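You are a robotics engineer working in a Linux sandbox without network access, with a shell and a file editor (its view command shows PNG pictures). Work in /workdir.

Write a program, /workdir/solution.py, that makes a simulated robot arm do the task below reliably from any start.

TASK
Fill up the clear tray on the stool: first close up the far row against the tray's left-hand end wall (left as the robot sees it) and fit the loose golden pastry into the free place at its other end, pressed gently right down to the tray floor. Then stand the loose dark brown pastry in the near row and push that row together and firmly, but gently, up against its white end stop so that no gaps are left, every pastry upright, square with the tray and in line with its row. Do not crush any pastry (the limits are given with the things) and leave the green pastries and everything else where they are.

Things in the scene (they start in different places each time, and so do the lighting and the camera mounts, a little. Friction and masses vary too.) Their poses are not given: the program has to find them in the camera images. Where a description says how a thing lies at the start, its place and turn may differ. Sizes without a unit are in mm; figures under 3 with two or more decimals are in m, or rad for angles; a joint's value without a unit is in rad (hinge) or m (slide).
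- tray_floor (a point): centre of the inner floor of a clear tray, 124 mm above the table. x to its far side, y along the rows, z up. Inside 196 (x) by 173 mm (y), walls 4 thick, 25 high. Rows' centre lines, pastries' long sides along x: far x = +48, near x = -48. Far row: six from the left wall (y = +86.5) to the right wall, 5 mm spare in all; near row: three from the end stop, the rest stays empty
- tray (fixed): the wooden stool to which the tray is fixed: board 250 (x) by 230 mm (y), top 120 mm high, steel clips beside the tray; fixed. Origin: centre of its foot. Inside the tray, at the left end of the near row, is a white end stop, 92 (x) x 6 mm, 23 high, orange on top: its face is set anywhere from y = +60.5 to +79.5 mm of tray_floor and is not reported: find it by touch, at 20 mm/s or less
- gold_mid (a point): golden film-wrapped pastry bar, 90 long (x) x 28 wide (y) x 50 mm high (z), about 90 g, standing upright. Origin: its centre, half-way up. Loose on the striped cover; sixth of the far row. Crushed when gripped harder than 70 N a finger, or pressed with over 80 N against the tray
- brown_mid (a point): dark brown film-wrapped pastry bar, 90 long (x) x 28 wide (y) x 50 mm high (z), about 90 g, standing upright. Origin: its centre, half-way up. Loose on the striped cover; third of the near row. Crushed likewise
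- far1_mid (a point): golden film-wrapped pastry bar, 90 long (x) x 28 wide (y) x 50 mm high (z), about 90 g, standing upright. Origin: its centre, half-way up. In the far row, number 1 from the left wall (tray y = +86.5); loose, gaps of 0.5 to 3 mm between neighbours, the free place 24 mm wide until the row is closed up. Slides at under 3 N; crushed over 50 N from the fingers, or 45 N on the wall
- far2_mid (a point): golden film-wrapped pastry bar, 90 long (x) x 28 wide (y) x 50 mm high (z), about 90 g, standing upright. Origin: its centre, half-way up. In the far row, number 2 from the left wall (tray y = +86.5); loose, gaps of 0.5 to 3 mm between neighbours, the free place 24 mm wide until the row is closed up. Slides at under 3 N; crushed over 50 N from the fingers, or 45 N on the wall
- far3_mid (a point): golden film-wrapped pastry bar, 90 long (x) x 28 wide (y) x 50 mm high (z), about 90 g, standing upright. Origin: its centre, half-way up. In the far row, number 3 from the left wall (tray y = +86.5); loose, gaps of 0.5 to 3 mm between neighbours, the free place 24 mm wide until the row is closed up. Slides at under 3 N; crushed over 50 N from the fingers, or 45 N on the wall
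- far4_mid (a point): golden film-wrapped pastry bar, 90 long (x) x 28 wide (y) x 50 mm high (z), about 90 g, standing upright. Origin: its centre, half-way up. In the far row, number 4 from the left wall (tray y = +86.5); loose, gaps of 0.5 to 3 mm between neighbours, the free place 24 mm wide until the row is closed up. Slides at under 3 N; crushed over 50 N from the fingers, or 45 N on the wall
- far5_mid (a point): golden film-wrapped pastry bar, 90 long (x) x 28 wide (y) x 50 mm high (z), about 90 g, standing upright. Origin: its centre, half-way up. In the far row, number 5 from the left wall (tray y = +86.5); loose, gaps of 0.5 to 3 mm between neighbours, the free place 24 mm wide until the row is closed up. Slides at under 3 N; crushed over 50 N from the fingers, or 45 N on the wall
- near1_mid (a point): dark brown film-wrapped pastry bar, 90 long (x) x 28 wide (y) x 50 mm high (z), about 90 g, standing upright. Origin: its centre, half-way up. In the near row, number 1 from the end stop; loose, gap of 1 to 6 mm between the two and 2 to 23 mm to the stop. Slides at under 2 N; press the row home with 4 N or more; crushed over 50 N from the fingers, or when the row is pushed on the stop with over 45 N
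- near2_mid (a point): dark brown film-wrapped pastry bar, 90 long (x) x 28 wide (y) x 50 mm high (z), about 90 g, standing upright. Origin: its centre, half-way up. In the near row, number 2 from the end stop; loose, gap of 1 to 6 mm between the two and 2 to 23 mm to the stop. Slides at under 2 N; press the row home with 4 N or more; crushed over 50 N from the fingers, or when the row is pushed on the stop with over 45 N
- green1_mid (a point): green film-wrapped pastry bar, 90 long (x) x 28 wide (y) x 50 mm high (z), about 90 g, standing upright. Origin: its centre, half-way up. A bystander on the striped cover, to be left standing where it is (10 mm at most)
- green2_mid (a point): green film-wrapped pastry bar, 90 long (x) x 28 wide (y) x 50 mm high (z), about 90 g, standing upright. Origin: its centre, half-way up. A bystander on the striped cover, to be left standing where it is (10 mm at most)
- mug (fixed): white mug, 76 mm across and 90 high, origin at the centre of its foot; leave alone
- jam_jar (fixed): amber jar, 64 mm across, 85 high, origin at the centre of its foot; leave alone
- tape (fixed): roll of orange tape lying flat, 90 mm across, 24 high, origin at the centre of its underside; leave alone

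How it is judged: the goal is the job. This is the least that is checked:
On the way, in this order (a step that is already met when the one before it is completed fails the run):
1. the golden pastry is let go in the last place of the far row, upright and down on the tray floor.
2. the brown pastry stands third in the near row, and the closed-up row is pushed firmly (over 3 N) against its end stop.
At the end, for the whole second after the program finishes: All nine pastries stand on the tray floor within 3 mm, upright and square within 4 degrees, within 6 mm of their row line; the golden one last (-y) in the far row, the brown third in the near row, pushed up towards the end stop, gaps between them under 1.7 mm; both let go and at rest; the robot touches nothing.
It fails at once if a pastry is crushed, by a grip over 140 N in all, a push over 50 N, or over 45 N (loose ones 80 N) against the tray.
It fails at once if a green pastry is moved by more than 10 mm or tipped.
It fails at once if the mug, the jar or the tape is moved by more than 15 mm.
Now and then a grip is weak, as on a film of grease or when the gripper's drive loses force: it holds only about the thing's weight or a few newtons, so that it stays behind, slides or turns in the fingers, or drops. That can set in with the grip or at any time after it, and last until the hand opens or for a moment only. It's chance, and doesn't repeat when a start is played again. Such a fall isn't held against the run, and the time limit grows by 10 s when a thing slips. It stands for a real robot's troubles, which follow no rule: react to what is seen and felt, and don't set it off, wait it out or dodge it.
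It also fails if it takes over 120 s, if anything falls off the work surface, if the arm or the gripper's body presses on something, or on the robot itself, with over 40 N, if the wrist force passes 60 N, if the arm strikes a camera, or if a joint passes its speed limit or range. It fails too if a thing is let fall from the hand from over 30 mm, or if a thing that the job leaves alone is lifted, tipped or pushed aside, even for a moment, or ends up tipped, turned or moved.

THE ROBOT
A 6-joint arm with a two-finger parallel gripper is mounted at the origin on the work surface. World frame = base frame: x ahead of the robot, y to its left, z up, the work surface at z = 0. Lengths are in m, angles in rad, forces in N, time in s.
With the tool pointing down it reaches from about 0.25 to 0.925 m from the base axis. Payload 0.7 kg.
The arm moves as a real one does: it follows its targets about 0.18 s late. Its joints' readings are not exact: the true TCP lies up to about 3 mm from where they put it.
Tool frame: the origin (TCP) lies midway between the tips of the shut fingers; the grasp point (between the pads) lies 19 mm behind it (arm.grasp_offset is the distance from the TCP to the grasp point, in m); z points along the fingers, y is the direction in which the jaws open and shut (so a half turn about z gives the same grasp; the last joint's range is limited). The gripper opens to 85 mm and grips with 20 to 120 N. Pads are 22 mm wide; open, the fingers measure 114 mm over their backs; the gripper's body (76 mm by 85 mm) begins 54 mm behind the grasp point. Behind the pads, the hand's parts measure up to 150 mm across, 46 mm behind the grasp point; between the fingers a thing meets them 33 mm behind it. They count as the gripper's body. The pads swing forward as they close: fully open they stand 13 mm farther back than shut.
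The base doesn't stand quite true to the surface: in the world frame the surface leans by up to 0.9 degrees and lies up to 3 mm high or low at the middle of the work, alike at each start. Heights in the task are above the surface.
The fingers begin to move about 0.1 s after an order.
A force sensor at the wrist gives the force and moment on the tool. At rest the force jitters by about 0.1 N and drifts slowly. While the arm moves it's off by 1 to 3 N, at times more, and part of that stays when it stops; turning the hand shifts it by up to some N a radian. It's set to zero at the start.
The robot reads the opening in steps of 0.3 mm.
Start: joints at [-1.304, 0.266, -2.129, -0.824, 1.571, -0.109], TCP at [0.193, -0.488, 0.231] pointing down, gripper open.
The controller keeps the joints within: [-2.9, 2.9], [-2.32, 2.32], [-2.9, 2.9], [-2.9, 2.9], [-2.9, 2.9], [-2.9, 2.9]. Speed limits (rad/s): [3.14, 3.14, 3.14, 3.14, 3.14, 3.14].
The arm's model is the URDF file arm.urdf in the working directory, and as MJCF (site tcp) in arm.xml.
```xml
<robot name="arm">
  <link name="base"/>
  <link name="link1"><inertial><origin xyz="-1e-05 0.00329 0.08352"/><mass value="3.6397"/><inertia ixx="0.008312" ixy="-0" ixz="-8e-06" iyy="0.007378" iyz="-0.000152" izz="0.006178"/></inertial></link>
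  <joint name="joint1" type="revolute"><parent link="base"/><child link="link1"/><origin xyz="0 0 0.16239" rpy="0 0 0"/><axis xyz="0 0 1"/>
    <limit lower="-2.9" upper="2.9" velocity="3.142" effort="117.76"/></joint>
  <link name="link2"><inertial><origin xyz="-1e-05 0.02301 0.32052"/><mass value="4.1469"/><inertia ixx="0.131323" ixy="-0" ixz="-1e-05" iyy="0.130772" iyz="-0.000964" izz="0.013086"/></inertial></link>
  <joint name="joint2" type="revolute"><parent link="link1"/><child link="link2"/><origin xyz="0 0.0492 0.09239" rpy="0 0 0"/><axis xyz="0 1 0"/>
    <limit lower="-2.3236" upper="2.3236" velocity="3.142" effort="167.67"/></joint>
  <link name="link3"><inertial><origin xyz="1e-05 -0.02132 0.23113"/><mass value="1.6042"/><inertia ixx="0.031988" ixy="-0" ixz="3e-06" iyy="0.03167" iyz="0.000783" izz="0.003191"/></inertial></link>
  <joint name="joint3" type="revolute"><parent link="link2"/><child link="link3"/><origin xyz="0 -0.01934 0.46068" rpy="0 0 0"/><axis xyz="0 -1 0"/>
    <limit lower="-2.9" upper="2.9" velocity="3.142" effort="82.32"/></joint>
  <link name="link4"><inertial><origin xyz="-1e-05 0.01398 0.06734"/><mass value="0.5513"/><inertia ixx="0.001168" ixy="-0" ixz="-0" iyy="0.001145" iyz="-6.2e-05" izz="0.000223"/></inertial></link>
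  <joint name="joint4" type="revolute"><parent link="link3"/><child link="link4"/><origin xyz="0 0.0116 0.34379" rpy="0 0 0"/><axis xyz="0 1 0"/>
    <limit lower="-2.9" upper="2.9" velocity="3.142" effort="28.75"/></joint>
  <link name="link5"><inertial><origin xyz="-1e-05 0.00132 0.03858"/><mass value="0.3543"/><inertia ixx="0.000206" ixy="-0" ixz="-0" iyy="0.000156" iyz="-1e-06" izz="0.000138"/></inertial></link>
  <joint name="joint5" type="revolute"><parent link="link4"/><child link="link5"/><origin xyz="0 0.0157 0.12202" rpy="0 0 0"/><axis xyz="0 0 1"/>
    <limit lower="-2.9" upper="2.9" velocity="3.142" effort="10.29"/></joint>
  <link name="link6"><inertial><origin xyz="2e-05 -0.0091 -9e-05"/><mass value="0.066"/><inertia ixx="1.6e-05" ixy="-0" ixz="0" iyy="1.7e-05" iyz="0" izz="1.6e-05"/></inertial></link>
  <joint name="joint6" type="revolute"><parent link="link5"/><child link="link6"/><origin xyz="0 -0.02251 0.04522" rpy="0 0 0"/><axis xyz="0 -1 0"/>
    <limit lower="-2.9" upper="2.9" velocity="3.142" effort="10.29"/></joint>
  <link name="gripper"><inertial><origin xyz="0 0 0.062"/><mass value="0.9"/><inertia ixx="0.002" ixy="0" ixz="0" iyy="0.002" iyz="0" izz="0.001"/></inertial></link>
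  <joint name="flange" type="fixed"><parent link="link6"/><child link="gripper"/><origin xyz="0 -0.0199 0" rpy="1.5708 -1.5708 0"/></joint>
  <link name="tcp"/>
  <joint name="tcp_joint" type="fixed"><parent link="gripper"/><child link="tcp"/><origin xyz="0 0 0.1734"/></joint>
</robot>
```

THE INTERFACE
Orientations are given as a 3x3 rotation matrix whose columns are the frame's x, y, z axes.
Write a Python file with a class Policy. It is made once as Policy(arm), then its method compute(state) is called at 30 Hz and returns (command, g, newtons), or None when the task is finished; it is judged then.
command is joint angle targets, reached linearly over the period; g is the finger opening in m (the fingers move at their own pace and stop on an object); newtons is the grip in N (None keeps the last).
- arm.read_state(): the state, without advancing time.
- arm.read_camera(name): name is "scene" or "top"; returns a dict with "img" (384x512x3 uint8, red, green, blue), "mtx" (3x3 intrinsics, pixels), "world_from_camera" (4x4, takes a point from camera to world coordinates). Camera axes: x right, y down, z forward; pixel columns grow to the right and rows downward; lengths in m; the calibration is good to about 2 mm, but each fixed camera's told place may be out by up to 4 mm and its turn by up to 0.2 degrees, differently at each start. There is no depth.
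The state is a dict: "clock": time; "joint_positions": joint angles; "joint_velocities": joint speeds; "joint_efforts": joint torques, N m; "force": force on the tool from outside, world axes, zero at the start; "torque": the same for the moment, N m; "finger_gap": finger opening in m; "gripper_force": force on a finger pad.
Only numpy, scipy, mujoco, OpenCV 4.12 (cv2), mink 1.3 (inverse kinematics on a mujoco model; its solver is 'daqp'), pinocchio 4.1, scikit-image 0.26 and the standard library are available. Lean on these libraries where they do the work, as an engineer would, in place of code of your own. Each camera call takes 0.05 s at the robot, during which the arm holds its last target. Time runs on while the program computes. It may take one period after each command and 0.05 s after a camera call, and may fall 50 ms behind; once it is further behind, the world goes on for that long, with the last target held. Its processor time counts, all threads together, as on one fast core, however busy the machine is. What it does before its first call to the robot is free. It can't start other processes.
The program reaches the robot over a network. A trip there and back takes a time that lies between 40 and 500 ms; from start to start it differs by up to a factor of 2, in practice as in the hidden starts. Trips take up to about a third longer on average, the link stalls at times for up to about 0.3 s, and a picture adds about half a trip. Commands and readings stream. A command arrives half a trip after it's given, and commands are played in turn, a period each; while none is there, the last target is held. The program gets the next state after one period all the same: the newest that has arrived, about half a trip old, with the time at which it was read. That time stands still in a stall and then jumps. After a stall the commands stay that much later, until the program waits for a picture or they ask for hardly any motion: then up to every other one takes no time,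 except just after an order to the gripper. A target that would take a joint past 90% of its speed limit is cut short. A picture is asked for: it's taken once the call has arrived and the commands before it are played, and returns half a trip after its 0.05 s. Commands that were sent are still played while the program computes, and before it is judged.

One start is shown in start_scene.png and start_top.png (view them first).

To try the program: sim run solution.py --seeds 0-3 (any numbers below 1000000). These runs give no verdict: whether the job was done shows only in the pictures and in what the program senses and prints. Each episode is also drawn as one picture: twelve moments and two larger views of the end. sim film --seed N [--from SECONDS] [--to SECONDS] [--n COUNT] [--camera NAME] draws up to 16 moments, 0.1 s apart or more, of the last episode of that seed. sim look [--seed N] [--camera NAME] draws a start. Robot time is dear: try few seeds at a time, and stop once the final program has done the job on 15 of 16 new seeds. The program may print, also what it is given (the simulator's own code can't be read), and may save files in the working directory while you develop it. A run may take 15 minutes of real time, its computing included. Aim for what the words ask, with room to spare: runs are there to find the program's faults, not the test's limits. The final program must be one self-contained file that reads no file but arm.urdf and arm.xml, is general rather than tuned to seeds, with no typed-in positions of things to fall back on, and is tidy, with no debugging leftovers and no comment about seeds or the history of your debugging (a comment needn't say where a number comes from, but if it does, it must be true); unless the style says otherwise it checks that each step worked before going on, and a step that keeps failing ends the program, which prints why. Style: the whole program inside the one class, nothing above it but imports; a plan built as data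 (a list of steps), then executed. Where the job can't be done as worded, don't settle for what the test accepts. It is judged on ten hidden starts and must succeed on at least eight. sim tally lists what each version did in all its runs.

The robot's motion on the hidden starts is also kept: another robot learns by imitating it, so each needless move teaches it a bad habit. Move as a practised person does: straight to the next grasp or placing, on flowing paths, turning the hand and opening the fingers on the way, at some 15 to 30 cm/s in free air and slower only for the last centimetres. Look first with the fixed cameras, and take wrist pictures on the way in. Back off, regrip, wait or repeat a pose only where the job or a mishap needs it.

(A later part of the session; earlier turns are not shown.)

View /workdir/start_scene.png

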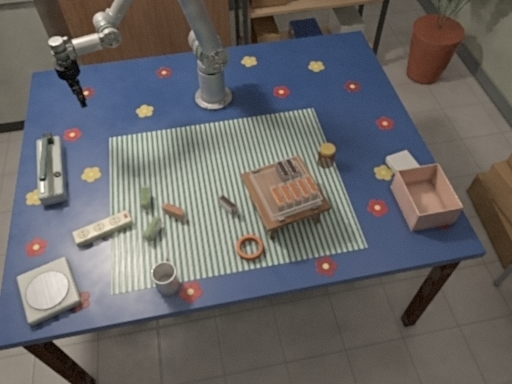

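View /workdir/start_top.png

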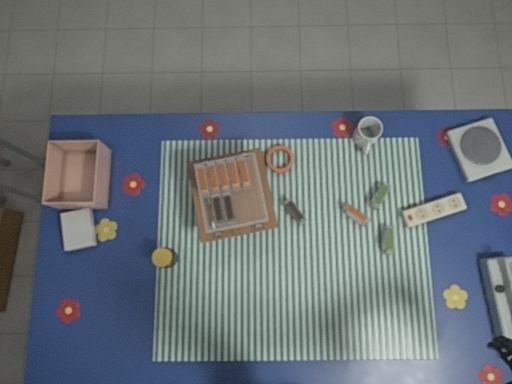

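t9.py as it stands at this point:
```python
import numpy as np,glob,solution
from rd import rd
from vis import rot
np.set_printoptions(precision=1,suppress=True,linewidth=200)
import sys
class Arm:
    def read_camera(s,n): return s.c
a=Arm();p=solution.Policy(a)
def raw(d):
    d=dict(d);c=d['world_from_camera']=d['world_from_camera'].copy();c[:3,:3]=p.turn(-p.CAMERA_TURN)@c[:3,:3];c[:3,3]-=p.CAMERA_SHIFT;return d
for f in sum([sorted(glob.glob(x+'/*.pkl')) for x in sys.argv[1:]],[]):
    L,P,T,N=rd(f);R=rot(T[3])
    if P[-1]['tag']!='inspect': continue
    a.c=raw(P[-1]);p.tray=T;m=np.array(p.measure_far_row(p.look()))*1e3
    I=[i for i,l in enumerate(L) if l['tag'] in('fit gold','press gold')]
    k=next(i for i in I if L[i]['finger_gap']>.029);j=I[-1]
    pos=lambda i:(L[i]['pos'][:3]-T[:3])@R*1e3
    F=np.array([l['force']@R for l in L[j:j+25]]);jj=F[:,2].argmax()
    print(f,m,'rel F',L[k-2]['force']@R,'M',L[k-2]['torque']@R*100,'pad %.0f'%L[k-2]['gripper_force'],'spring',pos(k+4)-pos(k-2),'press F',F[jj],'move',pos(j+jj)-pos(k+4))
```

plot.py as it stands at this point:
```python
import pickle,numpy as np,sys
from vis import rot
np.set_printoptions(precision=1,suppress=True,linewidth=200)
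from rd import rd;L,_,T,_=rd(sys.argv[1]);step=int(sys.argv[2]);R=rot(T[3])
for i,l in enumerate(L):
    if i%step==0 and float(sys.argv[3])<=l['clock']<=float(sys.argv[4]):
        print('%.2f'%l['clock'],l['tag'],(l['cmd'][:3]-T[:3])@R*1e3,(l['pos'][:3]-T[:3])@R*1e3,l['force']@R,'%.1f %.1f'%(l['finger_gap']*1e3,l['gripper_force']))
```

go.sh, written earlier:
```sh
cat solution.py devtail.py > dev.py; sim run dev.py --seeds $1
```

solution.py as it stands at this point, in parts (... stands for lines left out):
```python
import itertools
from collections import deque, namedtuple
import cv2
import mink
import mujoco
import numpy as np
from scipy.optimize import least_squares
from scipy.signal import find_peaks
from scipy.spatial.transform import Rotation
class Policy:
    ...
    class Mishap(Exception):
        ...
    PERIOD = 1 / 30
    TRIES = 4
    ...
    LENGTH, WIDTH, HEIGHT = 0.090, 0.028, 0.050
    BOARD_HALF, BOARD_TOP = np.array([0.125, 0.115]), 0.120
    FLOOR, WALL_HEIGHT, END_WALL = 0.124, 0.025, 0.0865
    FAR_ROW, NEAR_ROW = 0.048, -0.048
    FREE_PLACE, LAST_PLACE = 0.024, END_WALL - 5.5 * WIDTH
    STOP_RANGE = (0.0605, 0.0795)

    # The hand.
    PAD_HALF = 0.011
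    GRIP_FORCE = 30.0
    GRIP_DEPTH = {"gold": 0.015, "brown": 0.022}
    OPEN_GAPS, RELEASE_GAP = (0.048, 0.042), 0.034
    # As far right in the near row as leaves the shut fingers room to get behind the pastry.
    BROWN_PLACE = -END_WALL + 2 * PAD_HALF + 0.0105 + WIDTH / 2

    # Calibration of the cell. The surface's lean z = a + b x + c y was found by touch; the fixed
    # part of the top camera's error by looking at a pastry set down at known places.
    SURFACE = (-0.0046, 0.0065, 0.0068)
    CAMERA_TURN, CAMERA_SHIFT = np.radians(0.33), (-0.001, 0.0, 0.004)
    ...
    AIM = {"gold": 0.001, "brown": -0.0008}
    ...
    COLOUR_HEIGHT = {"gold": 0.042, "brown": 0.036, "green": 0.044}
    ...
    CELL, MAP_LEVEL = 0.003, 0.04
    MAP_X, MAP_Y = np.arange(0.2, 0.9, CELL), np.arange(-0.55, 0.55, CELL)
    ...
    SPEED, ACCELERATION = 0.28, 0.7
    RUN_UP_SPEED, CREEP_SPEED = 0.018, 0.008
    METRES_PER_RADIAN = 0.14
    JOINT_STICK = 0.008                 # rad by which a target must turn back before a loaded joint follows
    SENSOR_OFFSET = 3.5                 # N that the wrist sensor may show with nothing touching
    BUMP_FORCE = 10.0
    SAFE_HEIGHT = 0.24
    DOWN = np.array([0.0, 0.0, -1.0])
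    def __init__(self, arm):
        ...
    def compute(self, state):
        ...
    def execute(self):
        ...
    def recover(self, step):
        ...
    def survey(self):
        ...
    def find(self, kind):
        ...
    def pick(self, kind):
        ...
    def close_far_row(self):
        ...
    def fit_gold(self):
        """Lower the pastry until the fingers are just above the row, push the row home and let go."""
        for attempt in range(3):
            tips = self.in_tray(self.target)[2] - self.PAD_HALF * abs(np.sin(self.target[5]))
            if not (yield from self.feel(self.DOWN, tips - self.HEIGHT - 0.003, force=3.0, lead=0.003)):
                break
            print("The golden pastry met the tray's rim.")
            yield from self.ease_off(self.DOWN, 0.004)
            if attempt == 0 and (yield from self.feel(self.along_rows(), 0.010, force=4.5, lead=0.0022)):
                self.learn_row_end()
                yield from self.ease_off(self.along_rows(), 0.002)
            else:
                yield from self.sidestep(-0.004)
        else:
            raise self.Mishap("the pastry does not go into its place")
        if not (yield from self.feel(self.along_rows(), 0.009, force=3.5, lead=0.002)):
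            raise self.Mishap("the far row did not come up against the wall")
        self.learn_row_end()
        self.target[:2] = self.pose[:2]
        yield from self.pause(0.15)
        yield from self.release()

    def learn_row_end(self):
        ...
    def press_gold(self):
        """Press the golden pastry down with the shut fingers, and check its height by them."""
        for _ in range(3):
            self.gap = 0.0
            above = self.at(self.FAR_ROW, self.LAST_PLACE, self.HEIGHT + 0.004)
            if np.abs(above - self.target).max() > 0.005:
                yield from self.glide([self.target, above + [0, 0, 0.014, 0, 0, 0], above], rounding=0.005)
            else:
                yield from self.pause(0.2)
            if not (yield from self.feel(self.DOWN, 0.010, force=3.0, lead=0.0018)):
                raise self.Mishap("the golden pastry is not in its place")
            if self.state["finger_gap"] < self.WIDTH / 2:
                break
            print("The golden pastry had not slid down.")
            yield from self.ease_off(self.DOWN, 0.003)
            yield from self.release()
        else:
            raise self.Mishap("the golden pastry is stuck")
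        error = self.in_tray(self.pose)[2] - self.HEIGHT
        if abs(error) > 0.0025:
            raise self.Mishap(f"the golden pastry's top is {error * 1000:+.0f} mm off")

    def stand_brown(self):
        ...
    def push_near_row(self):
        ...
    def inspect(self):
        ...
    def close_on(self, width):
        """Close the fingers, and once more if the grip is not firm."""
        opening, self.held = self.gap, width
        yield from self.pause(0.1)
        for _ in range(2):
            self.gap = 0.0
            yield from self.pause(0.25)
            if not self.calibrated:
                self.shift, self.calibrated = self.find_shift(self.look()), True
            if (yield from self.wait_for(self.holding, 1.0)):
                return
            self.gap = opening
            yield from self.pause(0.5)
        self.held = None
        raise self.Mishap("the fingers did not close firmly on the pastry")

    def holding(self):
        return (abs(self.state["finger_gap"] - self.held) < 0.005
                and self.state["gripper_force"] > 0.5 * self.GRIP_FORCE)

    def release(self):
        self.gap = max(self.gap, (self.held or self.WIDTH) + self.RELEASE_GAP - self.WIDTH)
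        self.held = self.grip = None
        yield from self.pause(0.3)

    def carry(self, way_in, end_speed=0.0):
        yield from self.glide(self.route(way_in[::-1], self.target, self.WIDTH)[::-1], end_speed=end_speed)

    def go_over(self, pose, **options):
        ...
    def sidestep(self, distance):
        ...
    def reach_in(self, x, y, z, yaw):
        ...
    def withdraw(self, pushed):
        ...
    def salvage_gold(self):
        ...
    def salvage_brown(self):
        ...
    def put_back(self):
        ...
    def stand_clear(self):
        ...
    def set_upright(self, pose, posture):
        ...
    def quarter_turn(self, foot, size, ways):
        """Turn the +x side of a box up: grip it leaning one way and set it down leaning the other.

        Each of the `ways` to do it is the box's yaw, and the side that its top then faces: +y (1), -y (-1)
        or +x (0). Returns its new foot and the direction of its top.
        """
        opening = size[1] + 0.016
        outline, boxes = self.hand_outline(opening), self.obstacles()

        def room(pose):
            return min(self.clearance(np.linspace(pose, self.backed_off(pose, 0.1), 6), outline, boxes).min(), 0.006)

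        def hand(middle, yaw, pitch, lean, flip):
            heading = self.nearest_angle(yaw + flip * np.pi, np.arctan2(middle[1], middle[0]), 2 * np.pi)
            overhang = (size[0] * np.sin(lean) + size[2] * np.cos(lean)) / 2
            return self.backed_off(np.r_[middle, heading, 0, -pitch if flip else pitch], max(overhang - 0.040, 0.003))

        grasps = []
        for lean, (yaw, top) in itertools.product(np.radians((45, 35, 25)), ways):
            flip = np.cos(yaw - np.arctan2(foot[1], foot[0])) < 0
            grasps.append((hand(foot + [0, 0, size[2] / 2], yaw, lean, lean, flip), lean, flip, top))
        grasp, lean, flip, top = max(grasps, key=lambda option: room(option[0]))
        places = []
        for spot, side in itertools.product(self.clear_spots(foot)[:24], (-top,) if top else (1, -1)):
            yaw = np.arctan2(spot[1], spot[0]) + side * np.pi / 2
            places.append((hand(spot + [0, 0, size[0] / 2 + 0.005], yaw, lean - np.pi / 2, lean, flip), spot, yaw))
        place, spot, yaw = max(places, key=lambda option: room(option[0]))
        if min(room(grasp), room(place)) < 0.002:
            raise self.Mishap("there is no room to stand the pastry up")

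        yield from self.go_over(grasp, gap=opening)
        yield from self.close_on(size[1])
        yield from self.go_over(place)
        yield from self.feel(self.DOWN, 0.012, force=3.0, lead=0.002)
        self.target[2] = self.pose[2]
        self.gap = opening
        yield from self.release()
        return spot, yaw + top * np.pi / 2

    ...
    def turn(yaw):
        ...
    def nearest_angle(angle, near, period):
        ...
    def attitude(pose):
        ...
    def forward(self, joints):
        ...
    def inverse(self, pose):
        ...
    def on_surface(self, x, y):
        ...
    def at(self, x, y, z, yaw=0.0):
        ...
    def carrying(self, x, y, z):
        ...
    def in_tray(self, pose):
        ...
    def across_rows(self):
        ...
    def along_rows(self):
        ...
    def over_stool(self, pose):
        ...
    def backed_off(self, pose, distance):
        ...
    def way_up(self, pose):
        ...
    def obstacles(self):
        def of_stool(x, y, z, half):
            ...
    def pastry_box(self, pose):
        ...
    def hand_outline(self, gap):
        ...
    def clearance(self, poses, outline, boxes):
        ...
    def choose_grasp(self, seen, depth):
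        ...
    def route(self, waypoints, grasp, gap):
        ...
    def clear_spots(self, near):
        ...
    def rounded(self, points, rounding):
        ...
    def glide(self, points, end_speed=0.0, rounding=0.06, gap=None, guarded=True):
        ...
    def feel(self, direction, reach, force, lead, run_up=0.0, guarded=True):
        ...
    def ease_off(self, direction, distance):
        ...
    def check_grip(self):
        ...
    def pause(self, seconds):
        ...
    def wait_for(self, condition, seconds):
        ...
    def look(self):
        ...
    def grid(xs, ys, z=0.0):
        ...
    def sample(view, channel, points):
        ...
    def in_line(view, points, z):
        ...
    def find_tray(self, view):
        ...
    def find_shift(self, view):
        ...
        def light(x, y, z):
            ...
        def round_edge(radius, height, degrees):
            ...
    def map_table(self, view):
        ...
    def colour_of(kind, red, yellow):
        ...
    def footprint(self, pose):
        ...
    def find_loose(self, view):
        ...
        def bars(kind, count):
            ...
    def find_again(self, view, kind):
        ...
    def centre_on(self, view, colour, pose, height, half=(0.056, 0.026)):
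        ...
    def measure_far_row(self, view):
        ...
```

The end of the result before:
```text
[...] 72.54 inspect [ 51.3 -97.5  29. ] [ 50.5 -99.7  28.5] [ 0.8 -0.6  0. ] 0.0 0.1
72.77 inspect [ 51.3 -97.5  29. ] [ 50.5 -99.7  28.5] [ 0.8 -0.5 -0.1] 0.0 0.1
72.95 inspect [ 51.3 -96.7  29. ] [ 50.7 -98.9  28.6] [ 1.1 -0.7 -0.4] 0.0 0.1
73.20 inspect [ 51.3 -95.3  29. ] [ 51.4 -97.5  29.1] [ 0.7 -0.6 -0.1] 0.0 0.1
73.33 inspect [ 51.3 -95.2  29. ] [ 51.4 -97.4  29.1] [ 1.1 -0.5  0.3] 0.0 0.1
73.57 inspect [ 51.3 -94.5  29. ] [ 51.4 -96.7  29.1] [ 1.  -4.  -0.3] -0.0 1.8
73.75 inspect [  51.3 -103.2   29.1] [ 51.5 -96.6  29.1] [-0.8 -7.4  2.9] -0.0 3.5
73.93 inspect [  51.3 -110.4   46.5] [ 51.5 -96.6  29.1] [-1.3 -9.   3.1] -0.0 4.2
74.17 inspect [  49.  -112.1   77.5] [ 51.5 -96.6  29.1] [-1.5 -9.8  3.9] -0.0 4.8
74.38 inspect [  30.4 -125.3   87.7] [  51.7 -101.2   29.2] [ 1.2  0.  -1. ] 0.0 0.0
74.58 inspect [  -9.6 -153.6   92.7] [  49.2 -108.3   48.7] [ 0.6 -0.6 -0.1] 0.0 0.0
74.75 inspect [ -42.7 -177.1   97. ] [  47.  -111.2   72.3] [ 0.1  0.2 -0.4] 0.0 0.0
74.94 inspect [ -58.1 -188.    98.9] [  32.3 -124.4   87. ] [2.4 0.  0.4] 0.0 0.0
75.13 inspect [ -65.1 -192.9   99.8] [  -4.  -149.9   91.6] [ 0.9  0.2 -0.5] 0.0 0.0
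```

```bash
cd /workdir && python - <<'E'
s=open('solution.py').read()
def sub(a,b):
    global s
    assert s.count(a)==1,a; s=s.replace(a,b)
sub("""    def release(self):
        self.gap = max(self.gap, (self.held or self.WIDTH) + self.RELEASE_GAP - self.WIDTH)
""","""    def release(self, play=0.006):
        self.gap = max(self.gap, (self.held or self.WIDTH) + play)
""")
sub("    OPEN_GAPS, RELEASE_GAP = (0.048, 0.042), 0.034\n","    OPEN_GAPS = (0.048, 0.042)\n")
sub("""        yield from self.pause(0.15)
        yield from self.release()
""","""        yield from self.pause(0.15)
        yield from self.release(play=0.0025)        # the fingers guide it while it slides down
""")
sub("np.abs(above - self.target).max() > 0.005","np.abs(above - self.target).max() > 0.008")
sub("""        self.gap = opening
        yield from self.release()
""","""        yield from self.release(play=opening - size[1])
""")
sub("self.gap = max(self.gap, (self.held or self.WIDTH) + play)","self.gap = (self.held or self.WIDTH) + play")
open('solution.py','w').write(s)
E
grep -n "release(" solution.py; mv runs/* runs_v2c/; sh go.sh 14,24,148,25; python t9.py runs
```

```text
222:        yield from self.release(play=0.0025)        # the fingers guide it while it slides down
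247:            yield from self.release()
274:        yield from self.release()
332:    def release(self, play=0.006):
385:        yield from self.release()
394:        yield from self.release()
399:            yield from self.release()
454:        yield from self.release(play=opening - size[1])
seed 14: ran (31.98 s, 0.19 s of it while the program computed)
  peaks (forces smoothed over 0.04 s; joint_speed as a share of its limit): {'wrist_N': 11.91, 'joint_speed': 0.63}
  printed:
      log 591_157
      gap, x [ 0.8 -3.1]  | pick gold 3.9s shift [ 1. -1.] | fit gold 10.8s shift [ 1.4 -3.3] | press gold 12.2s | stand brown 21.7s
    The tray is filled.
seed 24: ran (44.94 s, 0.23 s of it while the program computed)
  peaks (forces smoothed over 0.04 s; joint_speed as a share of its limit): {'wrist_N': 18.2, 'joint_speed': 0.63}
  printed:
      log 466_226
      gap, x [ 2.  -0.8]  | pick gold 4.5s shift [ 3.5 -6. ] | fit gold 12.9s shift [ 3.4 -4.1] | press gold 14.9s | stand brown 26.9s
    The far row has a gap.
    The tray is filled.
seed 148: ran (41.59 s, 0.28 s of it while the program computed)
  peaks (forces smoothed over 0.04 s; joint_speed as a share of its limit): {'wrist_N': 14.65, 'joint_speed': 0.63}
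  printed:
      log 527_236
      tilt [  0. -20.]
      gap, x [ 3.3 -2.7]  | pick gold 4.4s shift [-0.5  3. ] | fit gold 12.3s shift [-0.5  2.5] | press gold 13.8s | stand brown 25.5s
    The far row has a gap.
    The tray is filled.
seed 25: ran (46.99 s, 0.23 s of it while the program computed)
  peaks (forces smoothed over 0.04 s; joint_speed as a share of its limit): {'wrist_N': 17.43, 'joint_speed': 0.63}
  printed:
      log 530_227
    17.9 s, stand brown: the pastry slipped out of the fingers.
      gap, x [ 4.  -2.6]  | pick gold 4.9s shift [3.  0.5] | fit gold 12.2s shift [3. 1.] | press gold 14.0s | stand brown 30.7s
    The far row has a gap.
    The tray is filled.
seed 14 drawn, picture: /workdir/pics/film_69_14.png
seed 24 drawn, picture: /workdir/pics/film_69_24.png
seed 25 drawn, picture: /workdir/pics/film_69_25.png
seed 148 drawn, picture: /workdir/pics/film_69_148.png
4 run
runs/466_226.pkl [ 2.  -0.8] rel F [-1.1 -7.8 -0.8] M [-147.3   22.7  -12.6] pad 31 spring [-0.   0.6  0.1] press F [-2.1 -0.5 11. ] move [ 1.5 -0.3 -2.9]
runs/527_236.pkl [ 3.3 -2.7] rel F [ 1.3 -7.3  0.5] M [-139.    -0.5   16.1] pad 31 spring [-0.1  0.6  0. ] press F [0.1 0.3 8.7] move [ 1.2 -0.5 -2.3]
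runs/530_227.pkl [ 4.  -2.6] rel F [-1.2 -7.8  0.1] M [-152.2   26.5   22. ] pad 32 spring [-0.1  0.7  0. ] press F [-2.8  0.6  8.2] move [ 0.8 -0.5 -2.2]
runs/591_157.pkl [ 0.8 -3.1] rel F [ 0.1 -9.2  0.5] M [-188.2    1.8   27.4] pad 31 spring [ 0.1  1.3 -0. ] press F [-0.2  0.2  7.8] move [ 0.9 -0.4 -3.1]
```

```bash
cd /workdir && sim film --seed 25 --from 11.6 --to 15.6 --n 4 --camera top; sim film --seed 25 --from 12.0 --to 12.6 --n 4 --camera scene; python -c "
import cv2,glob
for f in sorted(glob.glob('pics/part_*_25.png')): print(f,cv2.imread(f).shape)"; python plot.py 530_227 1 11.9 15.2 | cut -c1-130
```

```text
picture: /workdir/pics/part_4_25.png
picture: /workdir/pics/part_5_25.png
pics/part_4_25.png (900, 1200, 3)
pics/part_5_25.png (900, 1200, 3)
11.92 fit gold [ 48.6 -66.4  53. ] [ 48.8 -66.3  52.2] [-0.2 -5.7 -1. ] 27.3 31.4
11.97 fit gold [ 48.6 -66.4  53. ] [ 48.9 -66.3  52.2] [-0.6 -6.6 -0.4] 27.3 31.5
12.01 fit gold [ 48.6 -66.4  53. ] [ 48.9 -66.3  52.2] [-1.  -6.9 -0.1] 27.3 31.5
12.03 fit gold [ 48.6 -66.4  53. ] [ 48.9 -66.3  52.2] [-1.2 -7.1 -0.2] 27.3 31.5
12.06 fit gold [ 48.6 -66.4  53. ] [ 48.9 -66.3  52.2] [-1.2 -7.2  0. ] 27.3 31.6
12.09 fit gold [ 48.6 -66.4  53. ] [ 48.9 -66.2  52.2] [-1.3 -7.6 -0.2] 27.3 31.6
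12.12 fit gold [ 48.6 -66.4  53. ] [ 48.9 -66.2  52.2] [-1.4 -7.7  0.3] 27.3 31.6
12.17 fit gold [ 48.6 -66.4  53. ] [ 48.9 -66.2  52.2] [-1.4 -7.9  0.1] 27.3 31.6
12.20 press gold [ 48.6 -66.4  53. ] [ 48.9 -66.3  52.2] [-1.4 -8.   0. ] 27.3 31.6
12.23 press gold [ 48.6 -66.4  53. ] [ 48.9 -66.3  52.2] [-1.2 -7.8  0.1] 27.3 31.6
12.27 press gold [ 48.6 -66.4  53. ] [ 48.9 -66.2  52.2] [-1.4 -7.8  0.1] 27.3 31.6
12.30 press gold [ 48.6 -66.4  53. ] [ 48.9 -65.6  52.3] [-0.5  1.4  0.6] 29.9 0.0
12.33 press gold [ 48.6 -66.4  53. ] [ 48.8 -65.6  52.2] [-0.7  0.  -0.6] 30.4 0.0
12.38 press gold [ 48.6 -66.4  53. ] [ 48.8 -65.6  52.2] [-0.1 -0.2 -0.3] 30.4 0.0
12.42 press gold [ 48.6 -66.4  52.7] [ 48.9 -65.6  52.3] [0.1 0.  0.1] 30.4 0.0
12.45 press gold [ 48.6 -66.4  52.5] [ 48.8 -65.6  52.2] [-0.1  0.1  0.2] 30.4 0.0
12.46 press gold [ 48.6 -66.4  52.2] [ 48.8 -65.6  52.2] [-0.  -0.2  0.1] 30.4 0.0
12.49 press gold [ 48.6 -66.4  51.9] [ 48.8 -65.6  52.2] [-0.1 -0.1  0. ] 30.4 0.0
12.53 press gold [ 48.6 -66.4  51.7] [ 48.9 -65.6  52.3] [-0.1  0.1  0.2] 30.4 0.0
12.57 press gold [ 48.6 -66.4  51.4] [ 48.9 -65.6  52.3] [-0.2 -0.1  0.3] 30.4 0.0
12.60 press gold [ 48.6 -66.4  51.1] [ 48.9 -65.6  52.3] [-0.2 -0.2  0.3] 29.1 0.0
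12.63 press gold [ 48.6 -66.4  50.9] [ 48.9 -65.6  52.3] [-0.2 -0.2  0.1] 24.7 0.0
12.67 press gold [ 48.6 -66.4  50.6] [ 48.9 -65.6  52.3] [-0.1 -0.1  0.1] 19.8 0.0
12.70 press gold [ 48.6 -66.4  50.5] [ 48.9 -65.6  52.3] [-0.  -0.1  0.1] 14.8 0.0
12.73 press gold [ 48.6 -66.4  50.5] [ 48.8 -65.6  52.3] [-0.  -0.2  0.3] 9.6 0.0
12.77 press gold [ 48.6 -66.4  50.4] [ 48.9 -65.6  52.3] [-0.  -0.2  0.2] 4.7 0.0
12.80 press gold [ 48.6 -66.4  50.3] [ 48.9 -65.6  52.2] [-0.1 -0.1  0.3] 0.8 0.0
12.83 press gold [ 48.6 -66.4  50.3] [ 48.9 -65.6  52.3] [ 0.1 -0.   0. ] 0.0 0.0
12.87 press gold [ 48.6 -66.4  50.3] [ 49.  -65.5  52.4] [ 0.2 -0.1  0.1] 0.0 0.0
12.91 press gold [ 48.6 -66.4  50.3] [ 49.2 -65.5  52.5] [-0.2  0.   0.3] 0.0 0.0
12.94 press gold [ 48.6 -66.4  50.3] [ 49.3 -65.4  52.6] [-0.4 -0.   0.1] 0.0 0.0
12.97 press gold [ 48.6 -66.4  50.3] [ 49.5 -65.4  52.7] [0.3 0.1 0.1] 0.0 0.0
13.01 press gold [ 48.6 -66.4  50.3] [ 49.4 -65.4  52.7] [ 0.1 -0.2 -0. ] 0.0 0.0
13.04 press gold [ 48.6 -66.4  50.3] [ 49.3 -65.4  52.6] [-0.1 -0.1  0.2] 0.0 0.0
13.07 press gold [ 48.6 -66.4  50.3] [ 49.1 -65.5  52.5] [ 0.  -0.5 -0.2] 0.0 0.0
13.07 press gold [ 48.6 -66.4  50.3] [ 49.1 -65.5  52.5] [ 0.  -0.5 -0.2] 0.0 0.0
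13.09 press gold [ 48.6 -66.4  50.3] [ 49.1 -65.5  52.4] [-0.3  0.   0.1] 0.0 0.0
13.12 press gold [ 48.6 -66.4  50.3] [ 49.  -65.5  52.3] [ 0.  -0.2 -0.1] 0.0 0.0
13.16 press gold [ 48.6 -66.4  50.2] [ 48.9 -65.5  52.3] [-0.2 -0.1 -0.1] 0.0 0.0
13.24 press gold [ 48.6 -66.4  50.1] [ 48.8 -65.5  52.2] [-0.1  0.   0.1] 0.0 0.0
13.28 press gold [ 48.6 -66.4  50.1] [ 48.8 -65.5  52.2] [-0.2  0.1 -0. ] 0.0 0.0
13.30 press gold [ 48.6 -66.4  50.1] [ 48.8 -65.5  52.2] [ 0. -0.  0.] 0.0 0.0
13.33 press gold [ 48.6 -66.4  50.1] [ 48.7 -65.5  52.2] [-0.2 -0.3 -0. ] 0.0 0.0
13.37 press gold [ 48.6 -66.4  50.1] [ 48.7 -65.5  52.1] [-0.2 -0.3  0.1] 0.0 0.0
13.42 press gold [ 48.6 -66.4  50. ] [ 48.7 -65.5  52. ] [-0.  -0.1  0.1] 0.0 0.0
13.45 press gold [ 48.6 -66.4  49.8] [ 48.7 -65.6  51.8] [-0.  -0.1  0.1] 0.0 0.0
13.48 press gold [ 48.6 -66.4  49.6] [ 48.6 -65.6  51.5] [-0.3 -0.   0.1] 0.0 0.0
13.51 press gold [ 48.6 -66.4  49.5] [ 48.6 -65.6  51.3] [-0.  -0.1  0. ] 0.0 0.0
13.54 press gold [ 48.6 -66.4  49.3] [ 48.5 -65.6  51.1] [-0.1  0.1  0.2] 0.0 0.0
13.57 press gold [ 48.6 -66.4  49.1] [ 48.5 -65.6  50.9] [-0.1 -0.   0.2] 0.0 0.0
13.60 press gold [ 48.6 -66.4  49. ] [ 48.5 -65.6  50.8] [-0.2  0.   0.1] 0.0 0.0
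13.63 press gold [ 48.6 -66.4  48.8] [ 48.4 -65.6  50.6] [-0.2 -0.1  0.2] 0.0 0.0
13.67 press gold [ 48.6 -66.4  48.7] [ 48.4 -65.6  50.5] [-0.3 -0.   0.1] 0.0 0.0
13.72 press gold [ 48.6 -66.4  48.6] [ 48.4 -65.6  50.4] [-0.1  0.   0. ] 0.0 0.0
13.75 press gold [ 48.6 -66.4  48.5] [ 48.4 -65.6  50.3] [-0.3  0.1  0.3] 0.0 0.0
13.78 press gold [ 48.6 -66.4  48.5] [ 48.4 -65.6  50.3] [-0.1  0.   0.2] 0.0 0.0
13.80 press gold [ 48.6 -66.4  48.4] [ 48.4 -65.6  50.2] [-0.1 -0.   0.2] 0.0 0.0
13.83 press gold [ 48.6 -66.4  48.4] [ 48.4 -65.6  50.2] [-0.2 -0.   0.3] 0.0 0.0
13.87 press gold [ 48.6 -66.4  48.3] [ 48.4 -65.6  50.1] [-0.5  0.1  1.1] 0.0 0.4
13.90 press gold [ 48.6 -66.4  48.3] [ 48.5 -65.6  50.1] [-1.   0.3  1.7] 0.0 0.8
13.95 press gold [ 48.6 -66.4  48.3] [ 48.7 -65.7  50.1] [-1.   0.5  2.4] 0.0 1.1
13.98 press gold [ 48.6 -66.4  48.3] [ 48.8 -65.8  50.1] [-1.4  0.4  3.2] 0.0 1.6
14.01 pick brown [ 48.6 -66.4  49.1] [ 48.9 -65.9  50.1] [-1.2  0.6  4. ] 0.0 1.9
14.04 pick brown [ 48.6 -66.4  49.9] [ 49.  -66.   50.1] [-1.9  0.6  4.9] 0.0 2.3
14.07 pick brown [ 48.6 -66.4  51.8] [ 49.2 -66.   50.1] [-2.2  0.8  5.7] 0.0 2.8
14.11 pick brown [ 48.6 -66.4  54.5] [ 49.3 -66.1  50. ] [-2.6  0.4  6.5] 0.0 3.2
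14.15 pick brown [ 48.6 -66.4  58. ] [ 49.4 -66.1  50.1] [-2.6  0.4  6.8] 0.0 3.5
14.18 pick brown [ 48.6 -66.4  62.1] [ 49.5 -66.1  50.1] [-2.6  0.6  7.2] 0.0 3.6
14.22 pick brown [ 48.6 -66.4  65.7] [ 49.5 -66.1  50.1] [-2.6  0.4  7.6] 0.0 3.8
14.24 pick brown [ 48.6 -66.8  68.5] [ 49.5 -66.1  50. ] [-2.8  0.7  7.8] 0.0 3.9
14.28 pick brown [ 48.6 -67.9  70.7] [ 49.6 -66.1  50. ] [-2.7  0.3  8. ] 0.0 3.9
14.31 pick brown [ 48.6 -69.6  72.5] [ 49.6 -66.1  50. ] [-2.9  0.5  8.1] 0.0 4.0
14.34 pick brown [ 48.7 -72.1  73.9] [ 49.6 -66.1  50. ] [-2.9  0.3  8.1] 0.0 4.0
14.38 pick brown [ 48.7 -75.4  74.8] [ 49.6 -66.1  50. ] [-2.7  0.3  8.1] 0.0 3.9
14.41 pick brown [ 48.8 -79.5  75.2] [ 49.6 -66.1  50.1] [-3.   0.3  7.9] 0.0 3.9
14.45 pick brown [ 48.8 -84.2  75.2] [ 49.6 -66.1  50. ] [-2.8  0.6  8.2] 0.0 4.1
14.48 pick brown [ 48.9 -89.6  74.7] [ 49.5 -66.1  50. ] [3.  1.  7.8] 0.0 3.7
14.52 pick brown [ 49.  -95.7  73.8] [ 48.7 -66.3  50.1] [1.7 0.2 5.6] 0.0 2.5
14.53 pick brown [  49.1 -102.4   72.4] [ 48.  -66.5  50.1] [1.2 0.4 2.5] 0.0 1.0
14.57 pick brown [  49.2 -109.7   70.6] [ 46.3 -66.8  50.4] [-0.3  0.6 -0.4] 0.0 0.0
14.60 pick brown [  49.3 -117.6   68.4] [ 45.2 -67.   51.9] [-0.6  0.3 -1.1] 0.0 0.0
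14.63 pick brown [  49.4 -125.6   66.1] [ 45.1 -67.3  54.6] [-0.2  0.1 -1.2] 0.0 0.0
14.65 pick brown [  49.5 -133.5   63.8] [ 45.3 -67.4  56.3] [-0.5 -0.1 -0.8] 0.0 0.0
14.68 pick brown [  49.6 -141.5   61.5] [ 46.  -67.9  59.9] [-0.3 -0.2  0.3] 0.0 0.0
14.72 pick brown [  49.7 -149.4   59.2] [ 46.8 -68.7  63.4] [-0.   0.1  0.4] 0.0 0.0
14.73 pick brown [  49.8 -157.4   56.9] [ 47.1 -69.3  64.9] [-0.1  0.7  0.6] 0.0 0.0
14.75 pick brown [  49.9 -165.4   54.6] [ 47.3 -70.   66.4] [-0.1  0.6  0.3] 0.0 0.0
14.78 pick brown [  50.  -173.3   52.3] [ 47.7 -72.   68.8] [-0.1  0.7  0.2] 0.0 0.0
14.82 pick brown [  50.1 -181.3   50. ] [ 48.1 -74.6  70.8] [-0.1  1.1 -0.8] 0.0 0.0
14.90 pick brown [  50.2 -189.2   47.7] [ 50.6 -84.   74.6] [0.3 1.2 1.6] 0.0 0.0
14.93 pick brown [  50.3 -197.2   45.4] [ 51.  -89.2  74.8] [0.7 1.  0.8] 0.0 0.0
14.97 pick brown [  50.4 -205.1   43.1] [ 51.1 -96.5  73.9] [0.9 2.  1. ] 0.0 0.0
15.01 pick brown [  50.5 -213.1   40.8] [  51.2 -103.    72.7] [1.5 1.3 0.3] 3.6 0.0
15.04 pick brown [  50.6 -221.1   38.4] [  51.2 -110.    71.5] [ 0.6 -0.   0.2] 8.3 0.0
15.05 pick brown [  50.7 -229.    36.1] [  51.3 -111.8   71.1] [0.7 0.6 0.1] 9.6 0.0
15.08 pick brown [  50.8 -237.    33.8] [  51.4 -119.1   70. ] [-0.1  0.9 -0.1] 14.6 0.0
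15.12 pick brown [  50.9 -244.9   31.5] [  51.6 -126.7   68.9] [ 0.2  0.3 -0. ] 19.5 0.0
15.15 pick brown [  51.  -252.9   29.2] [  51.9 -134.5   67.8] [-0.  -0.1  0.6] 24.4 0.0
```

```bash
cd /workdir && cat > rep.py <<'E'
import mujoco,numpy as np,itertools
def run(load,play,mu,roll=0.,yaw=0.,depth=.015,tip=.053,tc=.008,rate=.15,mup=None):
    row=''.join(f'<body pos="0 {.0865-.014-.028*i} .025"><freejoint/><geom type="box" size=".045 .014 .025" mass=".09"/></body>' for i in range(5))
    y0=-.0675-.0012-abs(roll)*.035-abs(yaw)*.045
    x=f'''<mujoco><option timestep=".001" cone="elliptic" impratio="10" integrator="implicitfast"/><default><geom friction="{mu}" solref="{tc} 1" solimp=".95 .99 .001"/></default><worldbody>
<geom type="box" size=".2 .2 .01" pos="0 0 -.01"/><geom type="box" size=".1 .002 .0125" pos="0 .0885 .0125"/><geom type="box" size=".1 .002 .0125" pos="0 -.0885 .0125"/>{row}
<frame pos="0 {y0} {tip}" euler="{np.degrees(roll)} 0 {np.degrees(yaw)}"><body name="g" pos="0 0 {depth-.025}"><freejoint/><geom type="box" size=".045 .014 .025" mass=".09"/></body></frame>
<body pos="0 {y0} {tip}" gravcomp="1"><joint name="h" type="slide" axis="0 1 0" damping="300"/><inertial mass="3" pos="0 0 0" diaginertia="1 1 1"/><frame euler="{np.degrees(roll)} 0 {np.degrees(yaw)}">
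<body pos="0 .018 .018"><joint name="a" type="slide" axis="0 1 0" damping="20"/><geom type="box" size=".011 .004 .018" mass=".1" friction=".8"/></body>
<body pos="0 -.018 .018"><joint name="b" type="slide" axis="0 -1 0" damping="20"/><geom type="box" size=".011 .004 .018" mass=".1" friction=".8"/></body></frame></body>
</worldbody><equality><joint joint1="a" joint2="b" solref=".003 1"/></equality><actuator><position joint="h" kp="10000"/><position joint="a" kp="30000" forcerange="-60 60"/></actuator></mujoco>'''
    m=mujoco.MjModel.from_xml_string(x);d=mujoco.MjData(m);d.ctrl[1]=-.002;h=m.joint('h').qposadr[0]
    mujoco.mj_step(m,d,100)
    while -(-d.actuator_force[0])<max(load,.6)+.6:
        d.ctrl[0]+=2e-6;mujoco.mj_step(m,d)
    if load==0: d.ctrl[0]-=.0004
    mujoco.mj_step(m,d,300)
    for i in range(700):
        d.ctrl[1]=min(d.ctrl[1]+rate/2*.001,play/2);mujoco.mj_step(m,d)
    return (d.xpos[5,1]-d.xpos[6,1]-.028)*1e3,(d.xpos[6,2]-.025)*1e3
np.set_printoptions(precision=1,suppress=True,linewidth=170)
if __name__=='__main__':
  for roll in(-2,-1,0,1,2):
    for load,play in((0,.006),(3,.006),(8,.006),(8,.0025),(8,.012)):
        print(roll,load,play,np.array([run(load,play,mu,np.radians(roll),np.radians(yaw),tc=tc)[0] for mu in(.2,.35,.5) for yaw in(0,1) for tc in(.005,.015)]))
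E
time python rep.py
```

```text
-2 0 0.006 [0.7 0.8 1.2 1.1 0.5 0.7 1.1 1.1 0.4 0.8 1.2 1.3]
-2 3 0.006 [2.3 5.1 1.8 4.7 2.  2.5 1.7 4.9 1.7 4.1 1.5 4.4]
-2 8 0.006 [3.8 1.6 1.9 1.5 3.8 1.6 1.8 1.5 4.8 2.  2.5 1.6]
-2 8 0.0025 [ 2.1  0.   1.6  0.1  1.8 -0.3  1.4 -0.2  2.  -0.2  1.3 -0.2]
-2 8 0.012 [3.8 1.7 1.9 2.3 4.2 1.7 1.8 2.6 3.8 3.4 2.5 3. ]
-1 0 0.006 [0.1 0.6 0.9 0.8 0.5 0.5 0.8 0.8 1.1 0.1 0.8 0.7]
-1 3 0.006 [2.  4.6 1.3 4.5 1.5 4.6 1.3 3.9 1.2 3.9 1.  3.4]
-1 8 0.006 [4.3 1.8 1.8 1.8 4.2 2.4 2.1 1.8 4.2 5.2 3.7 1.5]
-1 8 0.0025 [ 2.3  0.   1.6  0.3  2.2 -0.3  1.4 -0.1  2.1 -0.3  1.4 -0.2]
-1 8 0.012 [4.3 1.9 1.8 2.8 4.2 2.3 2.1 2.5 3.4 4.3 3.3 3.8]
0 0 0.006 [0.3 0.4 0.5 0.5 0.6 0.4 0.6 0.5 0.9 0.6 0.7 0.6]
0 3 0.006 [1.5 2.5 0.8 3.3 0.8 2.7 0.7 2.8 0.6 2.6 1.1 2.4]
0 8 0.006 [4.4 4.3 4.2 2.3 4.5 3.1 4.8 1.9 2.8 4.8 3.8 3.8]
0 8 0.0025 [ 4.9  0.2  2.5  0.5  2.6 -0.2  1.9 -0.1  4.8 -0.2  1.8 -0.1]
0 8 0.012 [4.9 1.7 4.2 2.6 2.9 2.3 4.8 3.  1.6 4.9 3.8 4.4]
1 0 0.006 [0.3 0.5 0.7 1.  0.8 0.8 0.9 1.  1.3 0.7 1.1 1.1]
1 3 0.006 [0.7 1.5 1.4 2.5 1.  2.1 1.6 2.2 1.  0.  1.5 2.2]
1 8 0.006 [ 4.5  2.2  4.8  2.5  0.5  4.   2.2  2.9 -0.2  5.3  2.1  4.9]
1 8 0.0025 [ 4.3  0.3  3.6  0.7  2.7 -0.2  3.7  0.  -1.  -0.1  3.7 -0.1]
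1 8 0.012 [4.5 2.3 4.8 2.8 1.  3.5 2.2 2.9 0.2 5.3 2.1 4.8]
2 0 0.006 [0.9 0.5 1.1 1.  0.8 0.8 1.  1.1 1.3 0.8 1.  1.3]
2 3 0.006 [1.  1.5 1.7 1.4 1.5 2.5 1.6 2.  1.4 2.7 1.6 2.4]
2 8 0.006 [1.5 2.1 2.2 1.8 1.8 3.3 2.  2.5 1.3 5.  1.9 5. ]
2 8 0.0025 [1.5 0.7 2.2 1.2 1.8 0.1 2.  0.1 1.9 0.2 1.9 0.1]
2 8 0.012 [1.5 2.6 2.2 3.1 1.8 3.3 2.  2.9 1.3 5.  1.9 5. ]

real	2m12.608s
user	2m12.780s
sys	0m0.080s
```

```bash
cd /workdir && python - <<'E'
s=open('solution.py').read()
def sub(a,b):
    global s
    assert s.count(a)==1,a; s=s.replace(a,b)
sub("""        self.target[:2] = self.pose[:2]
        yield from self.pause(0.15)
        yield from self.release(play=0.0025)        # the fingers guide it while it slides down
""","""        # Let go under load, the pastry may be kicked away from its neighbour as it slides down.
        yield from self.ease_off(self.along_rows(), 0.0009)
        yield from self.release(play=0.003)
""")
open('solution.py','w').write(s)
E
sh go.sh 24,148,25; python t9.py runs;  python plot.py 530_227 2 11.7 13.4 | cut -c1-130
```

```text
seed 24: ran (45.55 s, 0.26 s of it while the program computed)
  peaks (forces smoothed over 0.04 s; joint_speed as a share of its limit): {'wrist_N': 18.23, 'joint_speed': 0.64}
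  printed:
      log 466_226
      gap, x [ 1.8 -1.6]  | pick gold 4.5s shift [ 3.5 -6. ] | fit gold 13.8s shift [ 3.4 -4.1] | press gold 15.6s | stand brown 27.6s
    The far row has a gap.
    The tray is filled.
seed 148: ran (48.36 s, 0.17 s of it while the program computed)
  peaks (forces smoothed over 0.04 s; joint_speed as a share of its limit): {'wrist_N': 15.12, 'joint_speed': 0.63}
  printed:
      log 527_236
      tilt [  0. -20.]
      gap, x [ 2.3 -8.9]  | pick gold 4.3s shift [-0.5  3. ] | fit gold 12.7s shift [-0.5  2.5] | press gold 14.5s | stand brown 26.3s
    The golden pastry is out of line.
    The far row has a gap.
    The tray is filled.
seed 25: ran (35.57 s, 0.26 s of it while the program computed)
  peaks (forces smoothed over 0.04 s; joint_speed as a share of its limit): {'wrist_N': 17.67, 'joint_speed': 0.63}
  printed:
      log 530_227
      gap, x [ 0.5 -2.5]  | pick gold 5.0s shift [3.5 0.5] | fit gold 13.0s shift [3.5 1. ] | press gold 14.9s | stand brown 24.8s
    The tray is filled.
seed 24 drawn, picture: /workdir/pics/film_72_24.png
seed 25 drawn, picture: /workdir/pics/film_72_25.png
seed 148 drawn, picture: /workdir/pics/film_72_148.png
3 run
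runs/466_226.pkl [ 1.8 -1.6] rel F [ 0.1 -0.6 -1. ] M [-0.5  0.7  2. ] pad 31 spring [0. 0. 0.] press F [-0.4 -0.7  9.2] move [ 0.5  0.7 -2.9]
runs/527_236.pkl [ 2.3 -8.9] rel F [ 1.3 -0.2 -0.5] M [ 0.7  4.  -2.7] pad 31 spring [0. 0. 0.] press F [3.7 0.1 8.8] move [ 1.3 -0.4 -2.4]
runs/530_227.pkl [ 0.5 -2.5] rel F [ 0.1 -0.5 -0.9] M [-0.   0.7 -0.1] pad 13 spring [ 0.1 -0.2  0. ] press F [-2.6 -0.4  8.4] move [ 1.3 -0.2 -2.2]
runs/591_157.pkl [ 0.8 -3.1] rel F [ 0.1 -9.2  0.5] M [-188.2    1.8   27.4] pad 31 spring [ 0.1  1.3 -0. ] press F [-0.2  0.2  7.8] move [ 0.9 -0.4 -3.1]
11.70 fit gold [ 49.6 -64.6  53. ] [ 48.8 -66.6  52.3] [-0.  -1.4 -0.1] 27.3 31.5
11.77 fit gold [ 49.6 -64.5  53. ] [ 48.7 -66.5  52.2] [ 0.4 -2.9  0.2] 27.3 31.5
11.83 fit gold [ 49.6 -64.4  53. ] [ 48.7 -66.4  52.2] [ 0.3 -3.7  0.2] 27.3 31.6
11.88 fit gold [ 49.6 -72.1  53. ] [ 48.7 -66.4  52.2] [ 0.4 -3.9  0.5] 27.3 31.6
11.97 fit gold [ 49.6 -72.1  53. ] [ 48.9 -66.3  52.2] [ 0.2 -5.2 -1. ] 27.3 31.4
12.03 fit gold [ 49.6 -72.1  53. ] [ 49.  -66.3  52.2] [-0.8 -6.  -1. ] 27.3 31.4
12.08 fit gold [ 49.6 -67.3  53. ] [ 49.  -66.3  52.2] [-1.3 -6.9 -0.2] 27.3 31.5
12.16 fit gold [ 49.6 -67.3  53. ] [ 49.1 -66.2  52.2] [-1.4 -7.7 -0.2] 27.3 31.6
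12.22 fit gold [ 49.6 -67.3  53. ] [ 49.1 -66.3  52.2] [-1.7 -7.8 -0.2] 27.3 31.6
12.29 fit gold [ 49.6 -67.3  53. ] [ 49.1 -66.3  52.2] [-0.7 -2.4 -1.1] 27.3 31.4
12.38 fit gold [ 49.6 -67.3  53. ] [ 49.2 -66.5  52.2] [-0.1 -0.2 -0.9] 27.3 31.5
12.44 fit gold [ 49.6 -67.3  53. ] [ 49.3 -66.8  52.2] [-0.   0.1 -0.6] 27.3 31.5
12.48 fit gold [ 49.6 -67.3  53. ] [ 49.3 -66.8  52.2] [-0.2 -0.1 -0.6] 27.3 31.5
12.55 fit gold [ 49.6 -67.3  53. ] [ 49.3 -66.8  52.2] [-0.1 -0.1 -0.5] 27.3 31.5
12.62 fit gold [ 49.6 -67.3  53. ] [ 49.3 -66.8  52.2] [ 0.1 -0.1 -0.8] 27.3 31.5
12.69 fit gold [ 49.6 -67.3  53. ] [ 49.3 -66.8  52.3] [-0.  -0.1 -1. ] 27.3 31.5
12.76 fit gold [ 49.6 -67.3  53. ] [ 49.3 -66.8  52.2] [-0.2 -0.1 -0.7] 27.3 31.5
12.82 fit gold [ 49.6 -67.3  53. ] [ 49.3 -66.8  52.2] [ 0.1 -0.1 -0.6] 27.3 31.5
12.90 fit gold [ 49.6 -67.3  53. ] [ 49.3 -66.8  52.2] [ 0.  -0.1 -0.7] 27.3 31.5
12.97 press gold [ 49.6 -67.3  53. ] [ 49.3 -66.8  52.3] [ 0.  -0.1 -0.7] 27.3 31.5
13.03 press gold [ 49.6 -67.3  53. ] [ 49.3 -66.8  52.2] [-0.1 -0.1 -0.8] 27.3 31.5
13.07 press gold [ 49.6 -67.3  53. ] [ 49.3 -66.8  52.2] [ 0.1 -0.5 -0.9] 27.8 13.4
13.12 press gold [ 49.6 -67.3  52.7] [ 49.3 -66.8  52.3] [-0.1  0.1  0.2] 30.7 0.0
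13.23 press gold [ 49.6 -67.3  52.2] [ 49.3 -66.8  52.3] [0.1 0.1 0.1] 30.9 0.0
13.29 press gold [ 49.6 -67.3  51.7] [ 49.4 -66.9  52.3] [-0.   0.   0.1] 30.9 0.0
13.36 press gold [ 49.6 -67.3  51.1] [ 49.5 -67.2  52.3] [-0.1 -0.   0.1] 30.9 0.0
```

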